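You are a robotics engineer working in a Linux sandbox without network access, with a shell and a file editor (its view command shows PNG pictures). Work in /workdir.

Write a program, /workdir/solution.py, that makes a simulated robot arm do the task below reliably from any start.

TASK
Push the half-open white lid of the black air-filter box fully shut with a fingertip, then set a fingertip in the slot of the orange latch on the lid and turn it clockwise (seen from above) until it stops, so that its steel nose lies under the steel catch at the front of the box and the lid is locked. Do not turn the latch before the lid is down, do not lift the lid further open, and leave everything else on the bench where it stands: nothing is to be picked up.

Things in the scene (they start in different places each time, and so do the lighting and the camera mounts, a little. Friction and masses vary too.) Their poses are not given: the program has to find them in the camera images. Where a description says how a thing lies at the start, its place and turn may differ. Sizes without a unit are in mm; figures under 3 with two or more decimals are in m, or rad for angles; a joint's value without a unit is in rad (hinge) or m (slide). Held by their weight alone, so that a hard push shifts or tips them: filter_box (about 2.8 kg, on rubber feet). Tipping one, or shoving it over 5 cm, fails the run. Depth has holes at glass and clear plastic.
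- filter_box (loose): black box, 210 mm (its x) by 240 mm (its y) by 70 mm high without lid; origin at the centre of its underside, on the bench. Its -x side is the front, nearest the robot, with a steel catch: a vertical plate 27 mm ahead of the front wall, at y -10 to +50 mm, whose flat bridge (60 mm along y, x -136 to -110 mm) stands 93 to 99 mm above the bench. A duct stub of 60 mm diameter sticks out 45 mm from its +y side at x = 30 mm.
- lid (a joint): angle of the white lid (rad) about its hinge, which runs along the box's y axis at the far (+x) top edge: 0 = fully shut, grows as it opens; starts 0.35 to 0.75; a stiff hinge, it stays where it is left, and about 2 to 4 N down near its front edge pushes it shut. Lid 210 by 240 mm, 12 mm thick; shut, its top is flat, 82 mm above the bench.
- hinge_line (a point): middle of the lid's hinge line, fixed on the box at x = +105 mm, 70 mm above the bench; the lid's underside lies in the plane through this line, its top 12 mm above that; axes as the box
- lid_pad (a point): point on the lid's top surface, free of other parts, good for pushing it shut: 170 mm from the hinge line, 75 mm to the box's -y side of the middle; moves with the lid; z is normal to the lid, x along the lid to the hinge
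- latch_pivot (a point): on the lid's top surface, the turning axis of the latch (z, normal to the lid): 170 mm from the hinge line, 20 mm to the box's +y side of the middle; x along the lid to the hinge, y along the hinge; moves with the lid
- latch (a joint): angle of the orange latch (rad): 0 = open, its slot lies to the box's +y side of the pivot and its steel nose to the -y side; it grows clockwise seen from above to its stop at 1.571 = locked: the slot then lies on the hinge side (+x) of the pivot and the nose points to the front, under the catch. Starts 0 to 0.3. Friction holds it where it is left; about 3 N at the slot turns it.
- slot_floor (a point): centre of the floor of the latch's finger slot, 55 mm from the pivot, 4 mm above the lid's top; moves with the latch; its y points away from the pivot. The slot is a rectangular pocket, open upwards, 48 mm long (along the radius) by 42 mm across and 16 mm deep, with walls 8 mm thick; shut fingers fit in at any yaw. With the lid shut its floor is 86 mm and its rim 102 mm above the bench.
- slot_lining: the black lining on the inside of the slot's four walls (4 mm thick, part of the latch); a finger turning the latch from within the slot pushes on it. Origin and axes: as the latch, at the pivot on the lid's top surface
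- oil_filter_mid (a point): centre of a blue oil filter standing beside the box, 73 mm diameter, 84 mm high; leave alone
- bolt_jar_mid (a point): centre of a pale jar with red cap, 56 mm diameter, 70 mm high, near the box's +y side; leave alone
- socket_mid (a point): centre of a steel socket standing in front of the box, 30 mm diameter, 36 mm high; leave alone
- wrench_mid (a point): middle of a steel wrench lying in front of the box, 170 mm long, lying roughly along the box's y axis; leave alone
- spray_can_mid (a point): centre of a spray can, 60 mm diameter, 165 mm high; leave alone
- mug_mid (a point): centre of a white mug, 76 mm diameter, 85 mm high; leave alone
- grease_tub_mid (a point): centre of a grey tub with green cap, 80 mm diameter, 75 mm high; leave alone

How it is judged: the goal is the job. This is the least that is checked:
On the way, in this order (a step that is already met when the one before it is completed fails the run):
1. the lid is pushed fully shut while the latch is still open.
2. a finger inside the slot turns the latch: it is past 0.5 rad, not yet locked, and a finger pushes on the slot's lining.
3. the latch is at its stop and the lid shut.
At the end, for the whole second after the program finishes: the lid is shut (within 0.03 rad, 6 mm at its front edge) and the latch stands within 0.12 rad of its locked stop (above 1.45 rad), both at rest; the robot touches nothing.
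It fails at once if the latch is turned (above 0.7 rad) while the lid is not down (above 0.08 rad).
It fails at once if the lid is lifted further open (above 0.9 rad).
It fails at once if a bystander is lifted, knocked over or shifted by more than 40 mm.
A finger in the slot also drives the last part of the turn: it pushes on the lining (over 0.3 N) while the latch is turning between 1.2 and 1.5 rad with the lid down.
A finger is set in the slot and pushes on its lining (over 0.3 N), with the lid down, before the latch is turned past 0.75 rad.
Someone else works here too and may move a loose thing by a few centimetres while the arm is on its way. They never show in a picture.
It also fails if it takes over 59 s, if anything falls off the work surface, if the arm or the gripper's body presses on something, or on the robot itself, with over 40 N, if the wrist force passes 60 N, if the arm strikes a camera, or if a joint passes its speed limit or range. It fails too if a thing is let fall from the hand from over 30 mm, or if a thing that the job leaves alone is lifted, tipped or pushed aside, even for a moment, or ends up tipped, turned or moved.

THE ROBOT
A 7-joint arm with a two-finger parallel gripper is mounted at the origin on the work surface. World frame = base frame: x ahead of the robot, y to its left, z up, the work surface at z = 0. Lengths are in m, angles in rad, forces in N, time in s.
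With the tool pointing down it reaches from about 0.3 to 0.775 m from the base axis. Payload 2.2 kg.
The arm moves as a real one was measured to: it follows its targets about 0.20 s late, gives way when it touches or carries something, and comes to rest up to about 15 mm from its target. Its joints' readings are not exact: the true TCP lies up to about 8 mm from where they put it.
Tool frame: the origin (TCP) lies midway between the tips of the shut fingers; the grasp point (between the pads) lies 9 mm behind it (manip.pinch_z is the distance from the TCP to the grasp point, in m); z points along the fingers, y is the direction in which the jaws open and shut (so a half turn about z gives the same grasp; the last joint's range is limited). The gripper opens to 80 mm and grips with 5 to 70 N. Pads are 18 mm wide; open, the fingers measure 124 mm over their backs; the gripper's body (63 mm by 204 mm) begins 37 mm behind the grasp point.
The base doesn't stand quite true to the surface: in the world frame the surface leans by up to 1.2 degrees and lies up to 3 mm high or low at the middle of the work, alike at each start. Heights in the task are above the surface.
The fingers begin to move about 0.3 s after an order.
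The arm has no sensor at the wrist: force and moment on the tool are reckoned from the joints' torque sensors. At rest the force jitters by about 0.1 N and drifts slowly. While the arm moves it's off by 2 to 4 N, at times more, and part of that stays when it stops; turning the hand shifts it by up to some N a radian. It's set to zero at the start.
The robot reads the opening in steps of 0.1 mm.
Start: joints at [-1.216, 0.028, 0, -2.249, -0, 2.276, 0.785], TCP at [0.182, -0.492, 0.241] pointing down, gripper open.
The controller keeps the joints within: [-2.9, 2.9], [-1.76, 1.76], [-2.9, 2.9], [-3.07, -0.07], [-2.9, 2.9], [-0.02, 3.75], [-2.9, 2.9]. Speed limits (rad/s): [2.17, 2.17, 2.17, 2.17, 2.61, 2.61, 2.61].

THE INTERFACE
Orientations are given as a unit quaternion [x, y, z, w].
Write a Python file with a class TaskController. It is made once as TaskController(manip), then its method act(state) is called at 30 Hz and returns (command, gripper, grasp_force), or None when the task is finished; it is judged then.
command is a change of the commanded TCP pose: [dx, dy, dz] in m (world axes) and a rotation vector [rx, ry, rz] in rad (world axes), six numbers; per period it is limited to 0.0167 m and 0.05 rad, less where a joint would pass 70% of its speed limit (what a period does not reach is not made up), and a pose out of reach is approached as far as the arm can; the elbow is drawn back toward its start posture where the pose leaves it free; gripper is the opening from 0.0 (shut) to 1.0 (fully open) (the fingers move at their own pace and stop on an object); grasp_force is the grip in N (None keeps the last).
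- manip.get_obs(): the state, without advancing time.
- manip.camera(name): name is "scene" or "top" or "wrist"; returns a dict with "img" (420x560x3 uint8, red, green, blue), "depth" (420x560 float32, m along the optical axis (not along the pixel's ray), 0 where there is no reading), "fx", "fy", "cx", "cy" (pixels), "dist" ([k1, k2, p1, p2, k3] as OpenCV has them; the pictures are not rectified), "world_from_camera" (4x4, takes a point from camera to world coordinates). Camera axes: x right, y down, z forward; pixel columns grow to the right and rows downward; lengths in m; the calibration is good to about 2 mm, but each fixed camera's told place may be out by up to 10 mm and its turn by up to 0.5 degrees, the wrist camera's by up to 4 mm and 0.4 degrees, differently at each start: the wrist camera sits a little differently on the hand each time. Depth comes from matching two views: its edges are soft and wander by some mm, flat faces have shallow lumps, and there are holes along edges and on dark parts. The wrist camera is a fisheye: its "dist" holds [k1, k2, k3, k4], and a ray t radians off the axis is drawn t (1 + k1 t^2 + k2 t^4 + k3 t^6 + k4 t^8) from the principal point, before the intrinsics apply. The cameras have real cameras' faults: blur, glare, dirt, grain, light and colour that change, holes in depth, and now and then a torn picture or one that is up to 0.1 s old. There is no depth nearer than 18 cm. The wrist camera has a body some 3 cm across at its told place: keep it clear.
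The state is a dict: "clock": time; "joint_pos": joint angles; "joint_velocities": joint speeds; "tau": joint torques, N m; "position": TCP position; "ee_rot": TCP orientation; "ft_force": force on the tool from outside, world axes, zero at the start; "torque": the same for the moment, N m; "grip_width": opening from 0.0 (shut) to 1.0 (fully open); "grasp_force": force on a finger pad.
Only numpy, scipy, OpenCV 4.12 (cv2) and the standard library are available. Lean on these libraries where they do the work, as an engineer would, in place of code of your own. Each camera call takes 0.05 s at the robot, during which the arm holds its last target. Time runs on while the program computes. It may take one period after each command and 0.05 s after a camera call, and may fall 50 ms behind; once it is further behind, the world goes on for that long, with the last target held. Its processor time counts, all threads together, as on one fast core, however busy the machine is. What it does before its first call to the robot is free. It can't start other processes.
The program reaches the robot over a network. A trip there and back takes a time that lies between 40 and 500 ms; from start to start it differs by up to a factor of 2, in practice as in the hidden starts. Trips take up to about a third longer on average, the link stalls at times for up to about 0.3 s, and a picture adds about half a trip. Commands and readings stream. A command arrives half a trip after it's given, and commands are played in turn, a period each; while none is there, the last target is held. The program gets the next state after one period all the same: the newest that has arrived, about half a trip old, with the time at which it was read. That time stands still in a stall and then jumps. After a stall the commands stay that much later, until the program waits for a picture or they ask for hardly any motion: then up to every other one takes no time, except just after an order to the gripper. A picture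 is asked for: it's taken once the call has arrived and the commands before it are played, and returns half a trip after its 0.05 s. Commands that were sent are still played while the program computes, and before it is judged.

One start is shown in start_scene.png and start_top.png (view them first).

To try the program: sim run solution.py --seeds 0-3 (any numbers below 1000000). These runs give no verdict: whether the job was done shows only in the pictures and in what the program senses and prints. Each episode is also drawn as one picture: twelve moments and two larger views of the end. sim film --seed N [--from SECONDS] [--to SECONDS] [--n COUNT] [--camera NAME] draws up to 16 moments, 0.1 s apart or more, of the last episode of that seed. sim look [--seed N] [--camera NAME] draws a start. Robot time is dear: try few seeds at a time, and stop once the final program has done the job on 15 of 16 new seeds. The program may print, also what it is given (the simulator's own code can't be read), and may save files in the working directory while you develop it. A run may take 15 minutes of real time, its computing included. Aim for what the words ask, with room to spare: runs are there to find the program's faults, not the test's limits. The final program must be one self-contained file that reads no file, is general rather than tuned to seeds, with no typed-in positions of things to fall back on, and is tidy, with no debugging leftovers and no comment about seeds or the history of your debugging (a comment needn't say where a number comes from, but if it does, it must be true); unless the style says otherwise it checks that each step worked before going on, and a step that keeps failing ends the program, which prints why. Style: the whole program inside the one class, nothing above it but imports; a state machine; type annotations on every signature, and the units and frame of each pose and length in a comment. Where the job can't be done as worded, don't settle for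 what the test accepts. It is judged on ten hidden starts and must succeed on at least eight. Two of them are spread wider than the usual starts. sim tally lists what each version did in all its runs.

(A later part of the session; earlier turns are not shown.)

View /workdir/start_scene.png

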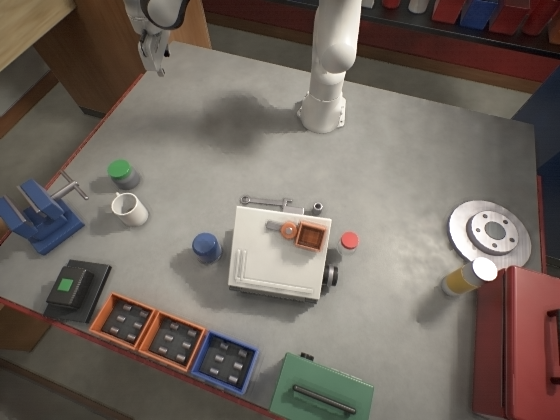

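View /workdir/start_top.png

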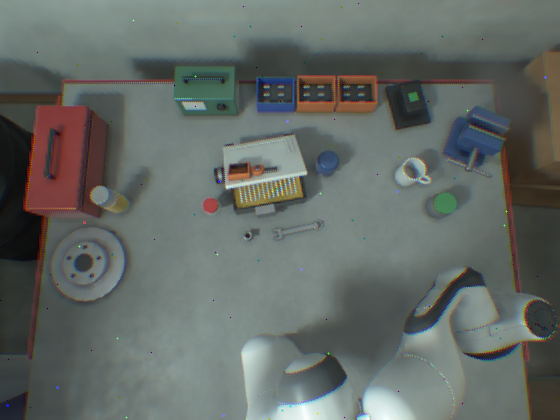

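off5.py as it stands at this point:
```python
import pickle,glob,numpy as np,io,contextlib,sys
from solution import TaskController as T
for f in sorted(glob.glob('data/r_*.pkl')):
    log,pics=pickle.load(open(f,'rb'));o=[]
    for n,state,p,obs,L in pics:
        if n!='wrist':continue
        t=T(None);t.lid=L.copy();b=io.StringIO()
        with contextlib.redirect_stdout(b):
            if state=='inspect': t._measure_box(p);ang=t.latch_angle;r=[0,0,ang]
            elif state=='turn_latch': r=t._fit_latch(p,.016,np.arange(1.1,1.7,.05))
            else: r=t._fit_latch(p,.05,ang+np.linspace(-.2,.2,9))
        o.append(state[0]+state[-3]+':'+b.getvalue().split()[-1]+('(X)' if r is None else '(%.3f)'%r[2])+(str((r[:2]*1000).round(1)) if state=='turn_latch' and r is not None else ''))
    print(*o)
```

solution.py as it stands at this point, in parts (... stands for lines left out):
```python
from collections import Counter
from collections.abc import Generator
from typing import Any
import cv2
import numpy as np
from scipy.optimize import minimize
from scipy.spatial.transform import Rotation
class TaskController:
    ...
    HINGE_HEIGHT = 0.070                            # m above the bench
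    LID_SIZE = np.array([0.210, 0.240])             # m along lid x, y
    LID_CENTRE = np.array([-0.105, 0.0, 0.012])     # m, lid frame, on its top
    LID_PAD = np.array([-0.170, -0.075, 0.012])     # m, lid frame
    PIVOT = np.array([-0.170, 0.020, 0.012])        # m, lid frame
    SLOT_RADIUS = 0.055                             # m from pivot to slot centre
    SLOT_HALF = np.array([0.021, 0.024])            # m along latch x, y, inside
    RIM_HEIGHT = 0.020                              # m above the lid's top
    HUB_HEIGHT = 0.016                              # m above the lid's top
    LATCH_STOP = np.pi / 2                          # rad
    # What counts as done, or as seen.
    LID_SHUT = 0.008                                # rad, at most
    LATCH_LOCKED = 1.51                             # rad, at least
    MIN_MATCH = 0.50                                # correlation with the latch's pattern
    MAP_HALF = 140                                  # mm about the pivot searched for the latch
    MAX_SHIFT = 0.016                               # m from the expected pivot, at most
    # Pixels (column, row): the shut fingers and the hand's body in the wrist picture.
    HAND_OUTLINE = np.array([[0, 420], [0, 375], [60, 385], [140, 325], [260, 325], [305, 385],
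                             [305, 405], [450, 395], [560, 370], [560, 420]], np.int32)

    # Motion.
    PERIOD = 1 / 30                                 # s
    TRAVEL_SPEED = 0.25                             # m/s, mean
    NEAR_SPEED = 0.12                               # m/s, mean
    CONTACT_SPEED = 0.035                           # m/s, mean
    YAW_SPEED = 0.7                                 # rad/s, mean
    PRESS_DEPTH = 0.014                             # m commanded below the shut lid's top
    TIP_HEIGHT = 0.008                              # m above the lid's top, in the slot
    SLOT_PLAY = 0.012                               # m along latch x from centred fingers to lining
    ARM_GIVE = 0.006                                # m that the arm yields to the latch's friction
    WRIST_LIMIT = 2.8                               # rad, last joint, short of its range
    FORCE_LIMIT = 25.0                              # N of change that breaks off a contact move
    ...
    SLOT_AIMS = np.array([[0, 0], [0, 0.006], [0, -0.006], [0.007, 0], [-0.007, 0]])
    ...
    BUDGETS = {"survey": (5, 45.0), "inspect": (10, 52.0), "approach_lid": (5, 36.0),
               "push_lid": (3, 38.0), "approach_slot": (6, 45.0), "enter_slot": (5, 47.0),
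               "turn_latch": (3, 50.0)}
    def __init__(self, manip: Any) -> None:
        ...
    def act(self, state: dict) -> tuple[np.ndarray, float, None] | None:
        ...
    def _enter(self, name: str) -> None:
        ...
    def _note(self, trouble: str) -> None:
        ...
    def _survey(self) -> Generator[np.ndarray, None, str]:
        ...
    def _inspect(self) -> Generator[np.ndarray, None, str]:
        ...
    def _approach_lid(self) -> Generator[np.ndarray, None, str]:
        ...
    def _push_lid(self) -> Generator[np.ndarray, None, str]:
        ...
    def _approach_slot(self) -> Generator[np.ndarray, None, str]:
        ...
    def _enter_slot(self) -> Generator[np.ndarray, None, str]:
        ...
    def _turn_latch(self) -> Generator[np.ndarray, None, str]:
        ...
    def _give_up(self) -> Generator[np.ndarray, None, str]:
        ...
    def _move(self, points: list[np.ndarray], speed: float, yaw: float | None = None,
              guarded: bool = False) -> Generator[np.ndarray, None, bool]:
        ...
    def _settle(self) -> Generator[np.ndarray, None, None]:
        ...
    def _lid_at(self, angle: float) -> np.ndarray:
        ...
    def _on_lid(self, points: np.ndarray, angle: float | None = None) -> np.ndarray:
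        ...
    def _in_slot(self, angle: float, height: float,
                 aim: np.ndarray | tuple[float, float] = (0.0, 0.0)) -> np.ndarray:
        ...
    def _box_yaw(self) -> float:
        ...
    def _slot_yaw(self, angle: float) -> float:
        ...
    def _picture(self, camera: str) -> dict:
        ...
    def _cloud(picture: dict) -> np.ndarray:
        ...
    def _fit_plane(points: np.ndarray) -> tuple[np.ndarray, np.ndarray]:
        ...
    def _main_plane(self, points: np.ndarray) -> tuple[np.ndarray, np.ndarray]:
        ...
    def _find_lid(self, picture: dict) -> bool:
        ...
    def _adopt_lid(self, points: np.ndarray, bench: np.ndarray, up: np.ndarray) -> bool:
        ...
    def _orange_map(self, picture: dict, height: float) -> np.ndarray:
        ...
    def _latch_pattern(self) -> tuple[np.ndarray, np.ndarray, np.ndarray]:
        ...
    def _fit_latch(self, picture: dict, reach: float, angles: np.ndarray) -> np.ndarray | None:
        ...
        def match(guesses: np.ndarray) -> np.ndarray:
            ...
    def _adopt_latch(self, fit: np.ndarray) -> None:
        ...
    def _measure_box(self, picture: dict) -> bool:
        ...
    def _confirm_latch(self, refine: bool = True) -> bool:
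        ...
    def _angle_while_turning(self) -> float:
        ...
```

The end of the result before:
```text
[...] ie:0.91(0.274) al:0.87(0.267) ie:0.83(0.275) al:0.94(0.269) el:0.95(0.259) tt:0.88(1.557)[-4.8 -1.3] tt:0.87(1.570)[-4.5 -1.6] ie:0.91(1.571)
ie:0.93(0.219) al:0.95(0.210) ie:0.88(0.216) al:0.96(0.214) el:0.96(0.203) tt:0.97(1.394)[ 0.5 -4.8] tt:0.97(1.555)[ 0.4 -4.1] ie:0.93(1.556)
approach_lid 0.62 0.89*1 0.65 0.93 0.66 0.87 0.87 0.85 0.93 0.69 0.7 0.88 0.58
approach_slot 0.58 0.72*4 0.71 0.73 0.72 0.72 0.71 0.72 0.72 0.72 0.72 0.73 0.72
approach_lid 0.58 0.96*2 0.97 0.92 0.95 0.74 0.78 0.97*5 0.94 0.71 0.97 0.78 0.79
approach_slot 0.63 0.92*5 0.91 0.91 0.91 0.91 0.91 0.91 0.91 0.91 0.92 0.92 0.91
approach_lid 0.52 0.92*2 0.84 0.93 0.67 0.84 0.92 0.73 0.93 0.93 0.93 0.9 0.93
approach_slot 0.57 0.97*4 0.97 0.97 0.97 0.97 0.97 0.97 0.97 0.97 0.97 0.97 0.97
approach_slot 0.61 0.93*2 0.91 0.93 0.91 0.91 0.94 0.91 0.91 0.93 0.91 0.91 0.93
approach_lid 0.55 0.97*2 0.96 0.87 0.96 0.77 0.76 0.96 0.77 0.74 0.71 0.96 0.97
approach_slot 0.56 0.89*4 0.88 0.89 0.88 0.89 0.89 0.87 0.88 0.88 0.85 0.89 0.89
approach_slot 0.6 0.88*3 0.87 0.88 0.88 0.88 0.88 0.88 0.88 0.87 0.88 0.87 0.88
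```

```bash
cd /workdir; sed -i 's/\[140, 325\], \[260, 325\]/[140, 312], [260, 312]/' solution.py; python off5.py | cut -c1-220; cp solution.py solution_dbg.py; sed -i '/print("DBG/d' solution.py; cat solution.py; awk 'length>100' solution.py
```

```text
ie:0.87(0.268) al:0.89(0.262) ie:0.62(0.310) al:0.73(0.259) el:0.91(0.256) ie:0.84(1.570)
ie:0.95(0.210) al:0.96(0.216) ie:0.89(0.216) al:0.92(0.223) el:0.88(0.260) ie:0.91(1.571)
ie:0.89(0.135) al:0.92(0.136) ie:0.87(0.124) al:0.98(0.111) el:0.93(0.108) ie:0.92(1.409) al:0.97(1.395) el:0.38(X) ie:0.91(1.562)
ie:0.89(0.135) al:0.97(0.123) ie:0.76(0.139) al:0.91(0.132) el:0.95(0.144) ie:0.87(1.442) al:0.9(1.450) el:0.42(X) ie:0.87(1.537)
ie:0.91(0.111) al:0.97(0.110) ie:0.78(0.119) al:0.9(0.119) ie:0.91(1.571)
ie:0.8(0.267) al:0.91(0.249) ie:0.86(0.259) al:0.98(0.249) ie:0.9(1.570)
ie:0.86(0.198) al:0.93(0.195) ie:0.9(0.188) al:0.92(0.181) ie:0.87(1.576)
ie:0.91(0.114) al:0.96(0.102) ie:0.86(0.106) al:0.98(0.105) ie:0.9(1.581)
ie:0.92(0.113) al:0.9(0.114) ie:0.85(0.115) al:0.98(0.119) ie:0.9(1.571)
ie:0.91(0.274) al:0.87(0.267) ie:0.83(0.275) al:0.93(0.278) ie:0.89(1.572)
ie:0.89(0.044) al:0.77(X) al:0.77(X) ie:0.91(0.044) al:0.96(0.037) ie:0.86(0.042) al:0.96(0.038) el:0.97(0.041) ie:0.92(1.566)
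ie:0.93(0.170) al:0.94(0.165) ie:0.87(0.162) al:0.99(0.158) el:0.98(0.173) al:0.98(0.168) el:0.97(0.156) ie:0.92(1.571)
ie:0.93(0.101) al:0.97(0.094) ie:0.9(0.107) al:0.96(0.104) el:0.33(X) el:0.33(X) ie:0.68(0.078) al:0.96(0.089) el:0.96(0.078) ie:0.9(1.562)
ie:0.93(0.170) al:0.94(0.165) ie:0.87(0.162) al:0.98(0.154) el:0.98(0.139) tt:0.95(1.547)[-2.  -0.1] tt:0.96(1.543)[-2.1 -1.3] ie:0.91(1.571)
ie:0.92(0.040) al:0.97(0.029) ie:0.86(0.033) al:0.96(0.021) el:0.96(0.026) tt:0.97(1.497)[ 2.4 -3.7] tt:0.97(1.533)[ 2.7 -3.6] ie:0.92(1.547)
ie:0.91(0.274) al:0.87(0.267) ie:0.83(0.275) al:0.94(0.275) el:0.95(0.261) tt:0.86(1.554)[-4.9 -1.8] tt:0.83(1.598)[-3.8  0.1] ie:0.91(1.571)
ie:0.93(0.219) al:0.95(0.210) ie:0.88(0.216) al:0.97(0.216) el:0.96(0.209) tt:0.96(1.399)[ 0.6 -4.8] tt:0.97(1.552)[ 0.4 -4.2] ie:0.93(1.556)
from collections import Counter
from collections.abc import Generator
from typing import Any

import cv2
import numpy as np
from scipy.optimize import minimize
from scipy.spatial.transform import Rotation


class TaskController:
    """Pushes the filter box's lid shut, then turns its latch, with the shut fingers.

    States (each is a generator of commands that returns the next state's name):
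        survey -> inspect -> approach_lid -> push_lid -> inspect
        inspect -> approach_slot -> enter_slot -> turn_latch -> inspect -> done
    `inspect` measures lid and latch and so checks each step; a step that is
    needed too often leads to `give_up`.

    Lengths are in m, angles in rad, forces in N, times in s. Poses are 4x4 matrices.
    Frames:
        world: the robot's base, z up.
        lid:   origin mid hinge line, x along the lid toward the hinge, y along
               the hinge, z normal to the lid. With the lid shut, axes as the box.
        latch: origin at the pivot on the lid's top, y toward the slot, z as the lid.
    """

    # The box.
    HINGE_HEIGHT = 0.070                            # m above the bench
    LID_SIZE = np.array([0.210, 0.240])             # m along lid x, y
    LID_CENTRE = np.array([-0.105, 0.0, 0.012])     # m, lid frame, on its top
    LID_PAD = np.array([-0.170, -0.075, 0.012])     # m, lid frame
    PIVOT = np.array([-0.170, 0.020, 0.012])        # m, lid frame
    SLOT_RADIUS = 0.055                             # m from pivot to slot centre
    SLOT_HALF = np.array([0.021, 0.024])            # m along latch x, y, inside
    RIM_HEIGHT = 0.020                              # m above the lid's top
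    HUB_HEIGHT = 0.016                              # m above the lid's top
    LATCH_STOP = np.pi / 2                          # rad

    # What counts as done, or as seen.
    LID_SHUT = 0.008                                # rad, at most
    LATCH_LOCKED = 1.51                             # rad, at least
    MIN_MATCH = 0.50                                # correlation with the latch's pattern
    MAP_HALF = 140                                  # mm about the pivot searched for the latch
    MAX_SHIFT = 0.016                               # m from the expected pivot, at most
    # Pixels (column, row): the shut fingers and the hand's body in the wrist picture.
    HAND_OUTLINE = np.array([[0, 420], [0, 375], [60, 385], [140, 312], [260, 312], [305, 385],
                             [305, 405], [450, 395], [560, 370], [560, 420]], np.int32)

    # Motion.
    PERIOD = 1 / 30                                 # s
    TRAVEL_SPEED = 0.25                             # m/s, mean
    NEAR_SPEED = 0.12                               # m/s, mean
    CONTACT_SPEED = 0.035                           # m/s, mean
    YAW_SPEED = 0.7                                 # rad/s, mean
    PRESS_DEPTH = 0.014                             # m commanded below the shut lid's top
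    TIP_HEIGHT = 0.008                              # m above the lid's top, in the slot
    SLOT_PLAY = 0.012                               # m along latch x from centred fingers to lining
    ARM_GIVE = 0.006                                # m that the arm yields to the latch's friction
    WRIST_LIMIT = 2.8                               # rad, last joint, short of its range
    FORCE_LIMIT = 25.0                              # N of change that breaks off a contact move
    # m, latch x and y: where to aim in the slot, by the number of landings on its rim.
    SLOT_AIMS = np.array([[0, 0], [0, 0.006], [0, -0.006], [0.007, 0], [-0.007, 0]])

    # For each state: how often it may be entered, and until when (s).
    BUDGETS = {"survey": (5, 45.0), "inspect": (10, 52.0), "approach_lid": (5, 36.0),
               "push_lid": (3, 38.0), "approach_slot": (6, 45.0), "enter_slot": (5, 47.0),
               "turn_latch": (3, 50.0)}

    def __init__(self, manip: Any) -> None:
        self.manip = manip
        self.rng = np.random.default_rng(0)
        self.obs: dict = {}
        self.target: np.ndarray | None = None       # m, world: commanded TCP position
        self.target_rot = Rotation.identity()       # world from tool, commanded
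        self.lid: np.ndarray | None = None          # world from lid, m
        self.lid_angle = 0.0                        # rad
        self.latch_angle = 0.0                      # rad
        self.pressed_z: float | None = None         # m, world: TCP height on the shut lid
        self.felt_offset = 0.0                      # m: the lid's height as felt, less as seen
        self.rim_landings = 0
        self.failed_looks = 0
        self.trouble = "none noted"
        self.visits: Counter = Counter()
        self.states = {"survey": self._survey, "inspect": self._inspect,
                       "approach_lid": self._approach_lid, "push_lid": self._push_lid,
                       "approach_slot": self._approach_slot, "enter_slot": self._enter_slot,
                       "turn_latch": self._turn_latch, "give_up": self._give_up}
        self.state = "survey"
        self.steps = self._survey()

    # ------------------------------------------------------------ state machine

    def act(self, state: dict) -> tuple[np.ndarray, float, None] | None:
        self.obs = state
        if self.target is None:
            self.target = np.array(state["position"])
            self.target_rot = Rotation.from_quat(state["ee_rot"])
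        while self.state != "done":
            try:
                return next(self.steps), 0.0, None
            except StopIteration as end:
                self._enter(end.value)
        return None

    def _enter(self, name: str) -> None:
        self.visits[name] += 1
        if name in self.BUDGETS:
            most, latest = self.BUDGETS[name]
            late = self.obs["clock"] > latest
            if late or self.visits[name] > most:
                why = "no time is left for" if late else "too many attempts at"
                print(f"Giving up: {why} {name}. Last trouble: {self.trouble}.")
                name = "give_up"
        self.state = name
        if name != "done":
            self.steps = self.states[name]()

    def _note(self, trouble: str) -> None:
        self.trouble = trouble
        print(f"{self.obs['clock']:.1f} s, {self.state}: {trouble}")

    def _survey(self) -> Generator[np.ndarray, None, str]:
        """Finds the lid roughly, in a fixed camera."""
        for camera in ("scene", "top", "scene"):
            if self._find_lid(self._picture(camera)):
                return "inspect"
        self._note("the fixed cameras show no lid")
        if self.lid is not None:
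            # The arm may be what hides it: draw back toward the base.
            aside = np.append(self.target[:2] * 0.35 / np.linalg.norm(self.target[:2]),
                              self.target[2])       # m, world
            yield from self._move([aside], self.TRAVEL_SPEED)
        yield from self._settle()
        return "survey"

    def _inspect(self) -> Generator[np.ndarray, None, str]:
        """Measures lid and latch from above with the wrist camera, and picks the next step."""
        # Each failed look is followed by one from a little aside, which moves the glare.
        aside = (0.0, 0.04, -0.04)[self.failed_looks % 3]                   # m, lid y
        view = self._on_lid(self.LID_CENTRE + [0, aside, 0], 0.0)           # m, world
        view[2] = self._on_lid(self.LID_CENTRE)[2] + 0.22
        rise = np.append(self.target[:2], (self.target[2] + view[2]) / 2)   # m, world
        yield from self._move([rise, view], self.TRAVEL_SPEED, self._box_yaw())
        yield from self._settle()
        if not any(self._measure_box(self._picture("wrist")) for _ in range(2)):
            self._note("the wrist camera shows no whole lid with its latch")
            self.failed_looks += 1
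            return "survey"
        print(f"{self.obs['clock']:.1f} s: lid at {self.lid_angle:.3f} rad, "
              f"latch at {self.latch_angle:.3f} rad")
        if self.lid_angle > self.LID_SHUT:
            if self.visits["push_lid"]:
                self._note("the lid is still open")
            return "approach_lid"
        if self.pressed_z is not None:
            offset = self.pressed_z - self._on_lid(self.LID_PAD)[2]
            self.felt_offset = float(np.clip(offset, -0.006, 0.006))
            self.pressed_z = None
        if self.latch_angle < self.LATCH_LOCKED:
            if self.visits["turn_latch"]:
                self._note("the latch is short of its stop")
            return "approach_slot"
        print("The lid is shut and locked.")
        return "done"

    def _approach_lid(self) -> Generator[np.ndarray, None, str]:
        """Hovers between pad and latch, and checks that the box has stayed put."""
        hover = self._on_lid(self.LID_PAD + [0, 0.04, 0]) + [0, 0, 0.07]    # m, world
        yield from self._move([hover], self.NEAR_SPEED, self._box_yaw())
        yield from self._settle()
        return "push_lid" if self._confirm_latch() else "inspect"

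    def _push_lid(self) -> Generator[np.ndarray, None, str]:
        """Follows the pad's arc down, and presses the lid onto the box."""
        above = self._on_lid(self.LID_PAD) + [0, 0, 0.03]                   # m, world
        yield from self._move([above], self.NEAR_SPEED)
        arc = [self._on_lid(self.LID_PAD, angle)                            # m, world
               for angle in np.linspace(self.lid_angle, 0.0, 20)]
        press = arc[-1] - [0, 0, self.PRESS_DEPTH + 0.003 * (self.visits["push_lid"] - 1)]
        if (yield from self._move(arc + [press], self.CONTACT_SPEED, guarded=True)):
            yield from self._settle()
            self.pressed_z = self.obs["position"][2]
            self.lid, self.lid_angle = self._lid_at(0.0), 0.0
        yield from self._move([self.target + [0, 0, 0.04]], self.NEAR_SPEED)
        return "inspect"

    def _approach_slot(self) -> Generator[np.ndarray, None, str]:
        """Hovers over the slot, square to it, and measures it from close by."""
        hover = self._in_slot(self.latch_angle, self.RIM_HEIGHT + 0.035)    # m, world
        yield from self._move([hover], self.NEAR_SPEED, self._slot_yaw(self.latch_angle))
        yield from self._settle()
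        return "enter_slot" if self._confirm_latch() else "inspect"

    def _enter_slot(self) -> Generator[np.ndarray, None, str]:
        """Lines the fingertips up just over the rim, then lowers them into the slot."""
        aim = self.SLOT_AIMS[self.rim_landings]
        mouth = self._in_slot(self.latch_angle, self.RIM_HEIGHT + 0.008, aim)   # m, world
        inside = self._in_slot(self.latch_angle, self.TIP_HEIGHT, aim)          # m, world
        yield from self._move([mouth], self.CONTACT_SPEED)
        yield from self._settle()
        for _ in range(2):
            miss = mouth - self.obs["position"]     # m, world
            if np.linalg.norm(miss) < 0.0025:
                break
            yield from self._move([self.target + miss], self.CONTACT_SPEED)
            yield from self._settle()
        yield from self._move([self.target + inside - mouth], self.CONTACT_SPEED, guarded=True)
        yield from self._settle()
        # The hand hides the latch where the wrist cannot turn square to it.
        square = self._slot_yaw(self.latch_angle) < self._box_yaw() - self.latch_angle + 0.1
        if square and not self._confirm_latch(refine=False):
            following = "inspect"
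        elif self.obs["position"][2] < inside[2] + 0.006:
            return "turn_latch"
        else:
            self._note("the fingertips landed on the slot's rim")
            self.rim_landings += 1
            following = "approach_slot"
        yield from self._move([self.target + [0, 0, 0.04]], self.NEAR_SPEED)
        return following

    def _turn_latch(self) -> Generator[np.ndarray, None, str]:
        """Draws the slot round the pivot, eases it onto its stop, and lifts out.

        The hand turns with the latch, so that the fingers do not rub along the lining. The
        stop is found by sight: the box slides under little more force than turns the latch.
        """
        aim = self.SLOT_AIMS[self.rim_landings]                             # m, latch
        trim = self.target - self._in_slot(self.latch_angle, self.TIP_HEIGHT, aim)  # m, world
        lead = aim + [self.SLOT_PLAY + self.ARM_GIVE, 0]                    # m, latch
        arc = [trim + self._in_slot(angle, self.TIP_HEIGHT, lead)           # m, world
               for angle in np.linspace(self.latch_angle, self.LATCH_STOP, 20)]
        onward = -self.lid[:3, 1]                   # world: the slot's heading at the stop
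        yield from self._move(arc[:1], self.CONTACT_SPEED)
        if (yield from self._move(arc, self.CONTACT_SPEED, self._slot_yaw(self.LATCH_STOP),
                                  guarded=True)):
            yield from self._settle()
            angle = self._angle_while_turning()
            for _ in range(3):
                step = max(self.LATCH_STOP - angle, 0) * self.SLOT_RADIUS + 0.003   # m
                yield from self._move([self.target + min(step, 0.010) * onward],
< truncated lines 260-295 >
...    self._note("too much force")
                yield from self._move([np.array(self.obs["position"])], self.NEAR_SPEED)
                return False
            share = u * u * (3 - 2 * u)
            position = np.array([np.interp(share * run[-1], run, axis) for axis in path.T])
            rot = Rotation.from_rotvec(share * turn) * start_rot
            command = np.append(position - self.target, (rot * self.target_rot.inv()).as_rotvec())
            self.target, self.target_rot = position, rot
            yield command
        return True

    def _settle(self) -> Generator[np.ndarray, None, None]:
        """Holds the target until the link has caught up and the arm stands still."""
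        start = self.obs["clock"]
        track = []                                  # (s, TCP position in m, world)
        while self.obs["clock"] < start + 2.5:
            now, position = self.obs["clock"], np.array(self.obs["position"])
            track.append((now, position))
            before = [p for t, p in track if t <= now - 0.25]
            if now > start + 0.7 and np.linalg.norm(position - before[-1]) < 0.001:
                return
            yield np.zeros(6)

    # ----------------------------------------------------------------- geometry

    def _lid_at(self, angle: float) -> np.ndarray:
        """World from lid (m), were the lid open by `angle` (rad)."""
        pose = self.lid.copy()
        pose[:3, :3] = pose[:3, :3] @ Rotation.from_euler("y", angle - self.lid_angle).as_matrix()
        return pose

    def _on_lid(self, points: np.ndarray, angle: float | None = None) -> np.ndarray:
        """Points (m) from lid frame to world, with the lid as it is or at `angle` (rad)."""
        pose = self.lid if angle is None else self._lid_at(angle)
        return points @ pose[:3, :3].T + pose[:3, 3]

    def _in_slot(self, angle: float, height: float,
                 aim: np.ndarray | tuple[float, float] = (0.0, 0.0)) -> np.ndarray:
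        """TCP position (m, world) at `height` (m) above the lid, with the latch at `angle`
        (rad), off the slot's centre by `aim` (m, latch x and y)."""
        point = [aim[0], self.SLOT_RADIUS + aim[1], height + self.felt_offset]  # m, latch
        return self._on_lid(self.PIVOT + Rotation.from_euler("z", -angle).apply(point))

    def _box_yaw(self) -> float:
        """Heading of the box's x axis (rad, world)."""
        return float(np.arctan2(-self.lid[0, 1], self.lid[1, 1]))

    def _slot_yaw(self, angle: float) -> float:
        """Hand yaw (rad, world) square to the latch at `angle` (rad), as far as the wrist turns."""
        x_axis = Rotation.from_quat(self.obs["ee_rot"]).apply([1, 0, 0])    # world
        lowest = np.arctan2(x_axis[1], x_axis[0]) - (self.WRIST_LIMIT - self.obs["joint_pos"][6])
        return max(self._box_yaw() - angle, float(lowest))

    # --------------------------------------------------------------- perception

    def _picture(self, camera: str) -> dict:
        picture = dict(self.manip.camera(camera), fisheye=camera == "wrist")
        picture["K"] = np.array([[picture["fx"], 0, picture["cx"]],
                                 [0, picture["fy"], picture["cy"]], [0, 0, 1]])
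        self.obs = self.manip.get_obs()
        return picture

    @staticmethod
    def _cloud(picture: dict) -> np.ndarray:
        """The point (m, world) at each pixel, NaN where there is no depth."""
        step = 2 if picture["fisheye"] else 1
        depth = picture["depth"][::step, ::step]
        pixels = step * np.indices(depth.shape, dtype=float)[::-1].reshape(2, -1).T
        undistort = cv2.fisheye.undistortPoints if picture["fisheye"] else cv2.undistortPoints
        rays = undistort(np.ascontiguousarray(pixels[:, None]), picture["K"], picture["dist"])
        rays = np.dstack([rays.reshape(*depth.shape, 2), np.ones(depth.shape)])
        pose = picture["world_from_camera"]
        return rays * np.where(depth > 0, depth, np.nan)[..., None] @ pose[:3, :3].T + pose[:3, 3]

    @staticmethod
    def _fit_plane(points: np.ndarray) -> tuple[np.ndarray, np.ndarray]:
        """Centroid (m) and upward normal of points (m), all in the world frame."""
        normal = np.linalg.eigh(np.cov(points.T))[1][:, 0]
        return points.mean(axis=0), normal * np.sign(normal[2])

    def _main_plane(self, points: np.ndarray) -> tuple[np.ndarray, np.ndarray]:
        """The plane that holds most of the points (m, world), by RANSAC; as `_fit_plane`."""
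        sample = points[self.rng.integers(len(points), size=2000)]
        a, b, c = sample[self.rng.integers(len(sample), size=(3, 600))]
        normals = np.cross(b - a, c - a)
        normals /= np.linalg.norm(normals, axis=1, keepdims=True) + 1e-12
        near = np.abs(sample @ normals.T - (normals * a).sum(axis=1)) < 0.003
        best = np.argmax(near.sum(axis=0) * (np.abs(normals[:, 2]) > 0.55))
        centre, normal = self._fit_plane(sample[near[:, best]])
        return self._fit_plane(sample[np.abs((sample - centre) @ normal) < 0.004])

    def _find_lid(self, picture: dict) -> bool:
        """Looks in the depth for a plane patch that fits the lid; sets its pose and angle."""
        cloud = self._cloud(picture)                # m, world
        in_reach = (cloud[..., 0] > 0.2) & (np.hypot(cloud[..., 0], cloud[..., 1]) < 0.9)
        low = in_reach & (np.abs(cloud[..., 2]) < 0.03)
        if low.sum() < 500:
            return False
        bench, up = self._main_plane(cloud[low])    # m, world
        height = (cloud - bench) @ up               # m above the bench
        left = in_reach & (height > 0.072) & (height < 0.25)
        kernel = np.ones((3, 3), np.uint8)
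        for _ in range(6):
            if left.sum() < 1000:
                break
            centre, normal = self._main_plane(cloud[left])
            for _ in range(2):
                flat = left & (np.abs((cloud - centre) @ normal) < 0.004)
                solid = cv2.morphologyEx(flat.astype(np.uint8), cv2.MORPH_CLOSE, kernel)
                solid = cv2.morphologyEx(solid, cv2.MORPH_OPEN, kernel, iterations=2)
                _, labels, stats, _ = cv2.connectedComponentsWithStats(solid)
                areas = np.append(-1, stats[1:, cv2.CC_STAT_AREA])
                patch = flat & solid.astype(bool) & (labels == np.argmax(areas))
                if patch.sum() < 300:
                    patch = flat
                    break
                centre, normal = self._fit_plane(cloud[patch])
            else:
                if self._adopt_lid(cloud[patch], bench, up):
                    return True
            left &= ~patch
        return False

    def _adopt_lid(self, points: np.ndarray, bench: np.ndarray, up: np.ndarray) -> bool:
        """Takes a plane patch (m, world) for the lid if its size and hinge height are right.

        `bench` is a point (m, world) on the bench and `up` the bench's normal.
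        """
        centre, normal = self._fit_plane(points)
        hinge = np.cross(up, normal)                # world: a sloping lid shows its hinge's direction
        if np.linalg.norm(hinge) < 0.15:
            if self.lid is None:
                return False
            hinge = self.lid[:3, 1]
        x_axis = np.cross(hinge, normal)
        x_axis /= np.linalg.norm(x_axis)
        axes = np.column_stack([x_axis, np.cross(normal, x_axis), normal])
        skew = cv2.minAreaRect(((points - centre) @ axes[:, :2]).astype(np.float32))[2]
        axes = axes @ Rotation.from_euler("z", (skew + 45) % 90 - 45, degrees=True).as_matrix()
        low, high = np.percentile((points - centre) @ axes[:, :2], [0.2, 99.8], axis=0)  # m
        origin = centre + axes @ (np.append((low + high) / 2, 0) - self.LID_CENTRE)     # m, world
        if (np.abs(high - low - self.LID_SIZE).max() > 0.022
                or abs((origin - bench) @ up - self.HINGE_HEIGHT) > 0.015):
            return False
        self.lid = np.eye(4)
        self.lid[:3, :3], self.lid[:3, 3] = axes, origin
        self.lid_angle = float(np.arcsin(-axes[:, 0] @ up))
        return True

    def _orange_map(self, picture: dict, height: float) -> np.ndarray:
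        """How orange the wrist picture is on the plane `height` (m) above the lid's top.

        Indexed by lid x and y in mm, with the pivot in the middle; NaN where not in sight.
        """
        size = 2 * self.MAP_HALF + 1
        x, y = (np.indices((size, size)) - self.MAP_HALF) / 1000            # m, lid axes
        world = self._on_lid(self.PIVOT + np.dstack([x, y, np.full(x.shape, height)]))
        pose = picture["world_from_camera"]
        local = (world - pose[:3, 3]) @ pose[:3, :3]                        # m, camera frame
        pixels = cv2.fisheye.distortPoints((local[..., :2] / local[..., 2:]).reshape(-1, 1, 2),
                                           picture["K"], picture["dist"])
        image = cv2.GaussianBlur(picture["img"].astype(np.float32), (0, 0), 0.8)
        orange = (image[..., 0] - image[..., 2]) / (image.mean(axis=2) + 60)
        orange[cv2.fillPoly(np.zeros(orange.shape, np.uint8), [self.HAND_OUTLINE], 1) > 0] = np.nan
        return cv2.remap(orange, pixels.reshape(size, size, 2).astype(np.float32), None,
                         cv2.INTER_LINEAR, borderValue=np.nan)

    def _latch_pattern(self) -> tuple[np.ndarray, np.ndarray, np.ndarray]:
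        """Points (m, a row each for latch x and y) on the latch's top, which of them are
        orange, and which lie on the hub rather than on the slot's rim."""
        t, one = np.linspace(-1, 1, 12), np.ones(12)
        square = np.vstack([np.c_[t, one], np.c_[t, -one], np.c_[one, t], np.c_[-one, t]])
        around = np.linspace(0, 2 * np.pi, 20, endpoint=False)
        circle = np.c_[np.cos(around), np.sin(around)]
        slot = [0, self.SLOT_RADIUS]
        parts = [(slot + square * (self.SLOT_HALF + 0.0055), 1, 0),         # outer wall
                 (slot + square * (self.SLOT_HALF + 0.0025), 0, 0),         # black lining
                 (circle * 0.014, 1, 1),                                    # hub
                 (circle * 0.005, 0, 1)]                                    # its steel cap
        points, orange, on_hub = zip(*parts)
        counts = [len(p) for p in points]
        return (np.vstack(points).T.astype(np.float32),
                np.repeat(orange, counts).astype(np.float32), np.repeat(on_hub, counts))

    def _fit_latch(self, picture: dict, reach: float, angles: np.ndarray) -> np.ndarray | None:
        """Fits the latch in a wrist picture: its pivot up to `reach` (m) from where it is
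        expected, its angle near one of `angles` (rad).

        Returns the pivot's shift (m, lid x and y) and the angle (rad), or None if the best
        fit is poor or lies beyond MAX_SHIFT.
        """
        maps = [self._orange_map(picture, height) for height in (self.RIM_HEIGHT, self.HUB_HEIGHT)]
        points, orange, on_hub = self._latch_pattern()

        def match(guesses: np.ndarray) -> np.ndarray:
            """Correlation with the pattern for rows of pivot x, y (m, lid axes), angle (rad)."""
            x, y, angle = guesses.astype(np.float32).T[..., None]
            rows = self.MAP_HALF + 1000 * (x + np.cos(angle) * points[0] + np.sin(angle) * points[1])
            cols = self.MAP_HALF + 1000 * (y - np.sin(angle) * points[0] + np.cos(angle) * points[1])
            rim, hub = (cv2.remap(plane, cols, rows, cv2.INTER_LINEAR, borderValue=np.nan)
                        for plane in maps)
            values = np.where(on_hub, hub, rim)
            seen = np.isfinite(values)
            values[~seen] = 0
            count, oranges, total = seen.sum(axis=1) + 1e-6, seen @ orange, values.sum(axis=1)
            covariance = values @ orange - total * oranges / count
            # The floor on the variance keeps a colourless area from matching.
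            variance = (values ** 2).sum(axis=1) - total ** 2 / count + 0.03 ** 2 * len(orange)
            score = covariance / np.sqrt(variance * (oranges - oranges ** 2 / count) + 1e-6)
            return np.where(count > 0.4 * len(orange), score, 0.0)

        shifts = np.arange(-reach, reach + 0.001, 0.002)                    # m
        grid = np.stack(np.meshgrid(shifts, shifts, angles), axis=-1).reshape(-1, 3)
        first = grid[np.argmax(match(grid))]
        simplex = first + np.vstack([np.zeros(3), np.diag([0.001, 0.001, 0.025])])
        fit = minimize(lambda guess: -match(guess[None])[0], first, method="Nelder-Mead",
                       options={"initial_simplex": simplex, "xatol": 5e-4, "maxfev": 120})
        if -fit.fun < self.MIN_MATCH or np.linalg.norm(fit.x[:2]) > self.MAX_SHIFT:
            return None
        return fit.x

    def _adopt_latch(self, fit: np.ndarray) -> None:
        """Takes over a fit's pivot shift (m, lid x and y) and angle (rad)."""
        self.lid[:3, 3] += self.lid[:3, :2] @ fit[:2]
        self.latch_angle = float(fit[2])

    def _measure_box(self, picture: dict) -> bool:
        """Finds lid and latch afresh in a wrist picture."""
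        if not self._find_lid(picture):
            return False
        fit = self._fit_latch(picture, self.MAX_SHIFT, np.arange(-0.1, 1.7, 0.05))
        if fit is not None:
            self._adopt_latch(fit)
        return fit is not None

    def _confirm_latch(self, refine: bool = True) -> bool:
        """Checks from close by that the latch is where it was seen, and may refine its pose.

        The search is wide, so that a box that has been moved gives no false match nearby.
        """
        angles = self.latch_angle + np.linspace(-0.2, 0.2, 9)               # rad
        for _ in range(2):
            fit = self._fit_latch(self._picture("wrist"), 0.05, angles)
            if fit is not None:
                if refine:
                    self._adopt_latch(fit)
                return True
        self._note("the latch is not where it was seen")
        return False

    def _angle_while_turning(self) -> float:
        """The latch's angle (rad) near its stop, with the fingers pushing on the lining.

        The fingers' travel stands in for a picture that fails, and overrules one that
        would have them push on for much further than the latch can go.
        """
        fit = self._fit_latch(self._picture("wrist"), self.MAX_SHIFT, np.arange(1.1, 1.7, 0.05))
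        x, y, _ = (self.obs["position"] - self._on_lid(self.PIVOT)) @ self.lid[:3, :3]  # m, lid
        travelled = float(np.arctan2(x, y) - np.arctan2(self.SLOT_PLAY, self.SLOT_RADIUS))
        return travelled if fit is None else max(float(fit[2]), travelled - 0.12)
        hinge = np.cross(up, normal)                # world: a sloping lid shows its hinge's direction
            rows = self.MAP_HALF + 1000 * (x + np.cos(angle) * points[0] + np.sin(angle) * points[1])
            cols = self.MAP_HALF + 1000 * (y - np.sin(angle) * points[0] + np.cos(angle) * points[1])
```

```bash
cd /workdir; python - <<'E'
s=open('solution.py').read()
def rep(a,b):
    global s
    assert s.count(a)==1,a
    s=s.replace(a,b)
rep("# world: a sloping lid shows its hinge's direction","# world: a sloping lid shows its hinge")
rep("""            rows = self.MAP_HALF + 1000 * (x + np.cos(angle) * points[0] + np.sin(angle) * points[1])
            cols = self.MAP_HALF + 1000 * (y - np.sin(angle) * points[0] + np.cos(angle) * points[1])
""","""            cos, sin = np.cos(angle), np.sin(angle)
            rows = self.MAP_HALF + 1000 * (x + cos * points[0] + sin * points[1])
            cols = self.MAP_HALF + 1000 * (y - sin * points[0] + cos * points[1])
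""")
rep("""        print(f"{self.obs['clock']:.1f} s: lid at {self.lid_angle:.3f} rad, "
              f"latch at {self.latch_angle:.3f} rad")
""","""        x, y, _ = self._on_lid(self.LID_CENTRE, 0.0)                        # m, world
        print(f"{self.obs['clock']:.1f} s: box at ({x:.3f}, {y:.3f}) m, {self._box_yaw():.2f} rad; "
              f"lid at {self.lid_angle:.3f} rad; latch at {self.latch_angle:.3f} rad")
""")
rep("""        mouth = self._in_slot(self.latch_angle, self.RIM_HEIGHT + 0.008, aim) ""","""        mouth = self._in_slot(self.latch_angle, self.RIM_HEIGHT + 0.008, aim) """)
rep("""        aim = self.SLOT_AIMS[self.rim_landings]
""","""        aim = self.SLOT_AIMS[self.rim_landings]                                 # m, latch
""")
rep("""        pose = picture["world_from_camera"]
        return rays""","""        pose = picture["world_from_camera"]         # m
        return rays""")
rep("""        pose = picture["world_from_camera"]
        local""","""        pose = picture["world_from_camera"]                                 # m
        local""")
rep("""            offset = self.pressed_z - self._on_lid(self.LID_PAD)[2]
""","""            offset = self.pressed_z - self._on_lid(self.LID_PAD)[2]         # m, world z
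""")
rep("""        press = arc[-1] - [0, 0, self.PRESS_DEPTH + 0.003 * (self.visits["push_lid"] - 1)]
""","""        depth = self.PRESS_DEPTH + 0.003 * (self.visits["push_lid"] - 1)    # m, more on each try
        press = arc[-1] - [0, 0, depth]                                     # m, world
""")
open('solution.py','w').write(s)
E
awk 'length>100' solution.py; sim run solution.py --seeds 100-107 | grep -v -e printed -e drawn
```

```text
seed 100: ran (33.64 s, 0.41 s of it while the program computed)
  peaks (forces smoothed over 0.04 s; joint_speed as a share of its limit): {'wrist_N': 10.94, 'joint_speed': 0.41}
    4.9 s: box at (0.524, 0.144) m, 0.04 rad; lid at 0.735 rad; latch at 0.177 rad
    15.9 s: box at (0.523, 0.146) m, 0.05 rad; lid at -0.006 rad; latch at 0.189 rad
    32.2 s: box at (0.523, 0.146) m, 0.04 rad; lid at -0.005 rad; latch at 1.565 rad
    The lid is shut and locked.
seed 101: ran (30.22 s, 0.5 s of it while the program computed)
  peaks (forces smoothed over 0.04 s; joint_speed as a share of its limit): {'wrist_N': 10.04, 'joint_speed': 0.4}
    3.6 s: box at (0.565, -0.163) m, -0.45 rad; lid at 0.462 rad; latch at 0.270 rad
    13.2 s: box at (0.565, -0.162) m, -0.44 rad; lid at -0.005 rad; latch at 0.279 rad
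    28.8 s: box at (0.564, -0.163) m, -0.45 rad; lid at -0.005 rad; latch at 1.550 rad
    The lid is shut and locked.
seed 102: ran (34.53 s, 0.27 s of it while the program computed)
  peaks (forces smoothed over 0.04 s; joint_speed as a share of its limit): {'wrist_N': 16.87, 'joint_speed': 0.41}
    3.9 s: box at (0.610, -0.087) m, -0.60 rad; lid at 0.619 rad; latch at 0.136 rad
    14.5 s: box at (0.609, -0.086) m, -0.60 rad; lid at -0.005 rad; latch at 0.144 rad
    33.2 s: box at (0.609, -0.087) m, -0.60 rad; lid at -0.004 rad; latch at 1.570 rad
    The lid is shut and locked.
seed 103: ran (33.92 s, 0.46 s of it while the program computed)
  peaks (forces smoothed over 0.04 s; joint_speed as a share of its limit): {'wrist_N': 10.51, 'joint_speed': 0.4}
    4.8 s: box at (0.581, 0.036) m, 0.19 rad; lid at 0.688 rad; latch at 0.030 rad
    16.0 s: box at (0.581, 0.038) m, 0.20 rad; lid at -0.006 rad; latch at 0.030 rad
    32.5 s: box at (0.581, 0.038) m, 0.20 rad; lid at -0.004 rad; latch at 1.571 rad
    The lid is shut and locked.
seed 104: ran (33.34 s, 0.58 s of it while the program computed)
  peaks (forces smoothed over 0.04 s; joint_speed as a share of its limit): {'wrist_N': 12.34, 'joint_speed': 0.41}
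    4.2 s: box at (0.566, 0.012) m, -0.41 rad; lid at 0.494 rad; latch at 0.229 rad
    14.1 s: box at (0.566, 0.013) m, -0.41 rad; lid at -0.005 rad; latch at 0.223 rad
    31.9 s: box at (0.566, 0.013) m, -0.40 rad; lid at -0.005 rad; latch at 1.564 rad
    The lid is shut and locked.
seed 105: ran (32.71 s, 0.53 s of it while the program computed)
  peaks (forces smoothed over 0.04 s; joint_speed as a share of its limit): {'wrist_N': 10.35, 'joint_speed': 0.4}
    4.5 s: box at (0.624, 0.037) m, -0.05 rad; lid at 0.503 rad; latch at 0.058 rad
    14.7 s: box at (0.623, 0.037) m, -0.05 rad; lid at -0.005 rad; latch at 0.057 rad
    31.3 s: box at (0.624, 0.038) m, -0.04 rad; lid at -0.005 rad; latch at 1.571 rad
    The lid is shut and locked.
seed 106: ran (32.68 s, 0.49 s of it while the program computed)
  peaks (forces smoothed over 0.04 s; joint_speed as a share of its limit): {'wrist_N': 7.95, 'joint_speed': 0.39}
    4.5 s: box at (0.642, -0.067) m, 0.28 rad; lid at 0.732 rad; latch at 0.036 rad
    15.2 s: box at (0.641, -0.066) m, 0.28 rad; lid at -0.005 rad; latch at 0.039 rad
    31.3 s: box at (0.641, -0.066) m, 0.28 rad; lid at -0.005 rad; latch at 1.570 rad
    The lid is shut and locked.
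seed 107: ran (32.17 s, 0.57 s of it while the program computed)
  peaks (forces smoothed over 0.04 s; joint_speed as a share of its limit): {'wrist_N': 11.18, 'joint_speed': 0.4}
    4.3 s: box at (0.603, -0.033) m, 0.01 rad; lid at 0.540 rad; latch at 0.019 rad
    14.4 s: box at (0.603, -0.032) m, 0.01 rad; lid at -0.005 rad; latch at 0.018 rad
    30.7 s: box at (0.603, -0.032) m, 0.02 rad; lid at -0.004 rad; latch at 1.571 rad
    The lid is shut and locked.
8 run
```

```bash
cd /workdir; sim run solution.py --seeds 108-115 | grep -v -e printed -e drawn; python - <<'E'
import cv2,glob,numpy as np
I=[cv2.resize(cv2.imread(glob.glob(f'pics/film_*_{s}.png')[0])[675:,:600],(480,360)) for s in range(100,116)]
cv2.imwrite('pics/a.png',np.vstack([np.hstack(I[i:i+4]) for i in range(0,16,4)]))
E
```

View /workdir/pics/a.png

```text
seed 108: ran (31.52 s, 0.5 s of it while the program computed)
  peaks (forces smoothed over 0.04 s; joint_speed as a share of its limit): {'wrist_N': 16.48, 'joint_speed': 0.41}
    4.4 s: box at (0.567, 0.048) m, -0.36 rad; lid at 0.437 rad; latch at 0.021 rad
    14.1 s: box at (0.566, 0.049) m, -0.36 rad; lid at -0.005 rad; latch at 0.022 rad
    30.1 s: box at (0.567, 0.049) m, -0.36 rad; lid at -0.005 rad; latch at 1.571 rad
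    The lid is shut and locked.
seed 109: ran (33.45 s, 0.49 s of it while the program computed)
  peaks (forces smoothed over 0.04 s; joint_speed as a share of its limit): {'wrist_N': 11.01, 'joint_speed': 0.4}
    4.8 s: box at (0.626, 0.039) m, -0.21 rad; lid at 0.584 rad; latch at 0.053 rad
    15.2 s: box at (0.625, 0.040) m, -0.20 rad; lid at -0.005 rad; latch at 0.060 rad
    32.0 s: box at (0.625, 0.039) m, -0.21 rad; lid at -0.005 rad; latch at 1.571 rad
    The lid is shut and locked.
seed 110: ran (31.96 s, 0.54 s of it while the program computed)
  peaks (forces smoothed over 0.04 s; joint_speed as a share of its limit): {'wrist_N': 8.88, 'joint_speed': 0.4}
    4.3 s: box at (0.554, -0.039) m, 0.24 rad; lid at 0.440 rad; latch at 0.251 rad
    14.1 s: box at (0.554, -0.038) m, 0.24 rad; lid at -0.005 rad; latch at 0.258 rad
    30.5 s: box at (0.554, -0.038) m, 0.25 rad; lid at -0.004 rad; latch at 1.571 rad
    The lid is shut and locked.
seed 111: ran (32.13 s, 0.42 s of it while the program computed)
  peaks (forces smoothed over 0.04 s; joint_speed as a share of its limit): {'wrist_N': 10.35, 'joint_speed': 0.4}
    3.5 s: box at (0.499, -0.158) m, 0.17 rad; lid at 0.653 rad; latch at 0.037 rad
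    14.1 s: box at (0.498, -0.157) m, 0.17 rad; lid at -0.005 rad; latch at 0.033 rad
    30.8 s: box at (0.499, -0.158) m, 0.16 rad; lid at -0.004 rad; latch at 1.563 rad
    The lid is shut and locked.
seed 112: ran (33.14 s, 0.48 s of it while the program computed)
  peaks (forces smoothed over 0.04 s; joint_speed as a share of its limit): {'wrist_N': 11.05, 'joint_speed': 0.4}
    4.9 s: box at (0.520, 0.219) m, 0.34 rad; lid at 0.376 rad; latch at 0.151 rad
    14.5 s: box at (0.520, 0.220) m, 0.34 rad; lid at -0.005 rad; latch at 0.147 rad
    31.7 s: box at (0.519, 0.220) m, 0.34 rad; lid at -0.005 rad; latch at 1.569 rad
    The lid is shut and locked.
seed 113: ran (32.4 s, 0.62 s of it while the program computed)
  peaks (forces smoothed over 0.04 s; joint_speed as a share of its limit): {'wrist_N': 13.28, 'joint_speed': 0.4}
    4.0 s: box at (0.473, -0.169) m, -0.35 rad; lid at 0.528 rad; latch at 0.298 rad
    14.4 s: box at (0.473, -0.167) m, -0.35 rad; lid at -0.005 rad; latch at 0.297 rad
    30.9 s: box at (0.473, -0.167) m, -0.35 rad; lid at -0.005 rad; latch at 1.570 rad
    The lid is shut and locked.
seed 114: ran (33.16 s, 0.57 s of it while the program computed)
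  peaks (forces smoothed over 0.04 s; joint_speed as a share of its limit): {'wrist_N': 17.3, 'joint_speed': 0.4}
    4.1 s: box at (0.502, -0.035) m, -0.12 rad; lid at 0.589 rad; latch at 0.194 rad
    14.7 s: box at (0.501, -0.033) m, -0.11 rad; lid at -0.005 rad; latch at 0.195 rad
    31.7 s: box at (0.501, -0.033) m, -0.12 rad; lid at -0.005 rad; latch at 1.560 rad
    The lid is shut and locked.
seed 115: ran (31.28 s, 0.48 s of it while the program computed)
  peaks (forces smoothed over 0.04 s; joint_speed as a share of its limit): {'wrist_N': 18.16, 'joint_speed': 0.41}
    4.4 s: box at (0.545, 0.023) m, -0.06 rad; lid at 0.344 rad; latch at 0.039 rad
    13.6 s: box at (0.544, 0.024) m, -0.06 rad; lid at -0.004 rad; latch at 0.036 rad
    29.9 s: box at (0.544, 0.024) m, -0.06 rad; lid at -0.005 rad; latch at 1.571 rad
    The lid is shut and locked.
8 run
```

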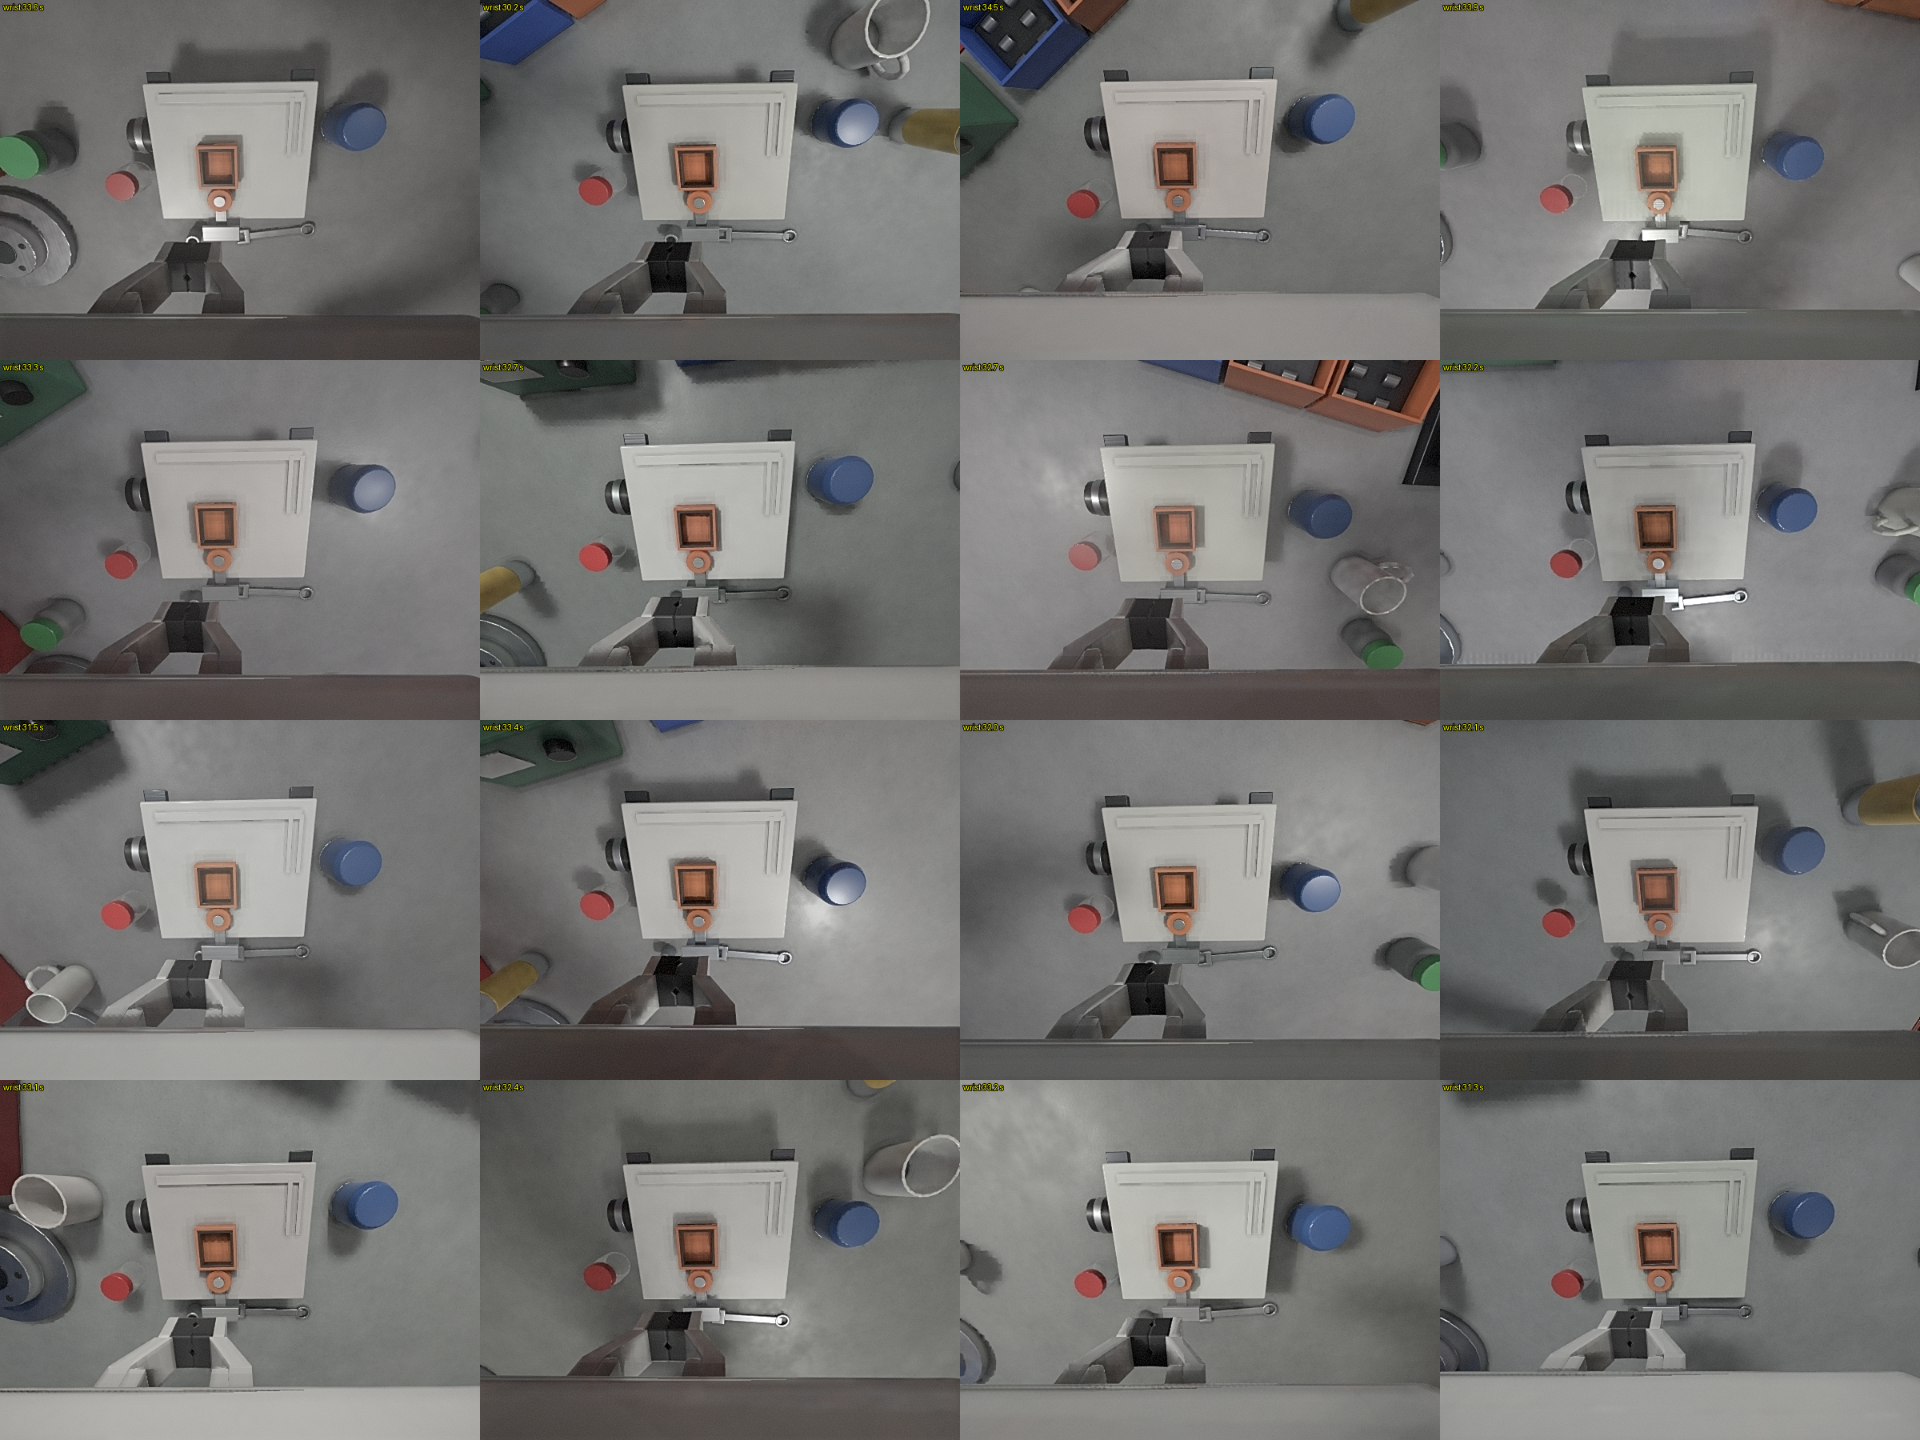

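```bash
cd /workdir; rm -rf data __pycache__ probe*.py v*.py off*.py f[abc].py dev.py wrap.txt solution_dbg.py; ls; grep -c DBG solution.py; sim tally
```

```text
pics
solution.py
start_scene.png
start_top.png
0
version 1, probe.py: 4 runs, on seeds 0-3; peak wrist force 0 N, highest fall 0 mm, largest shift of a thing to be left alone 0 mm
version 2, probe2.py: 3 runs, on seeds 0-2; peak wrist force 18 N, highest fall 0 mm, largest shift of a thing to be left alone 0 mm
version 3, dev.py: 4 runs, on seeds 0-3; peak wrist force 13 N, highest fall 0 mm, largest shift of a thing to be left alone 0 mm
version 4, dev.py: 6 runs, on seeds 4-9; peak wrist force 13 N, highest fall 0 mm, largest shift of a thing to be left alone 0 mm
version 5, fa.py: 1 runs, on seeds 10; peak wrist force 11 N, highest fall 0 mm, largest shift of a thing to be left alone 0 mm
version 6, fb.py: 1 runs, on seeds 14; peak wrist force 12 N, highest fall 0 mm, largest shift of a thing to be left alone 0 mm
version 7, fc.py: 1 runs, on seeds 28; peak wrist force 11 N, highest fall 0 mm, largest shift of a thing to be left alone 0 mm
version 8, dev.py: 4 runs, on seeds 9-10,14,19; peak wrist force 12 N, highest fall 0 mm, largest shift of a thing to be left alone 0 mm
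version 9, solution.py as it stands: 16 runs, on seeds 100-115; peak wrist force 18 N, highest fall 0 mm, largest shift of a thing to be left alone 0 mm
```

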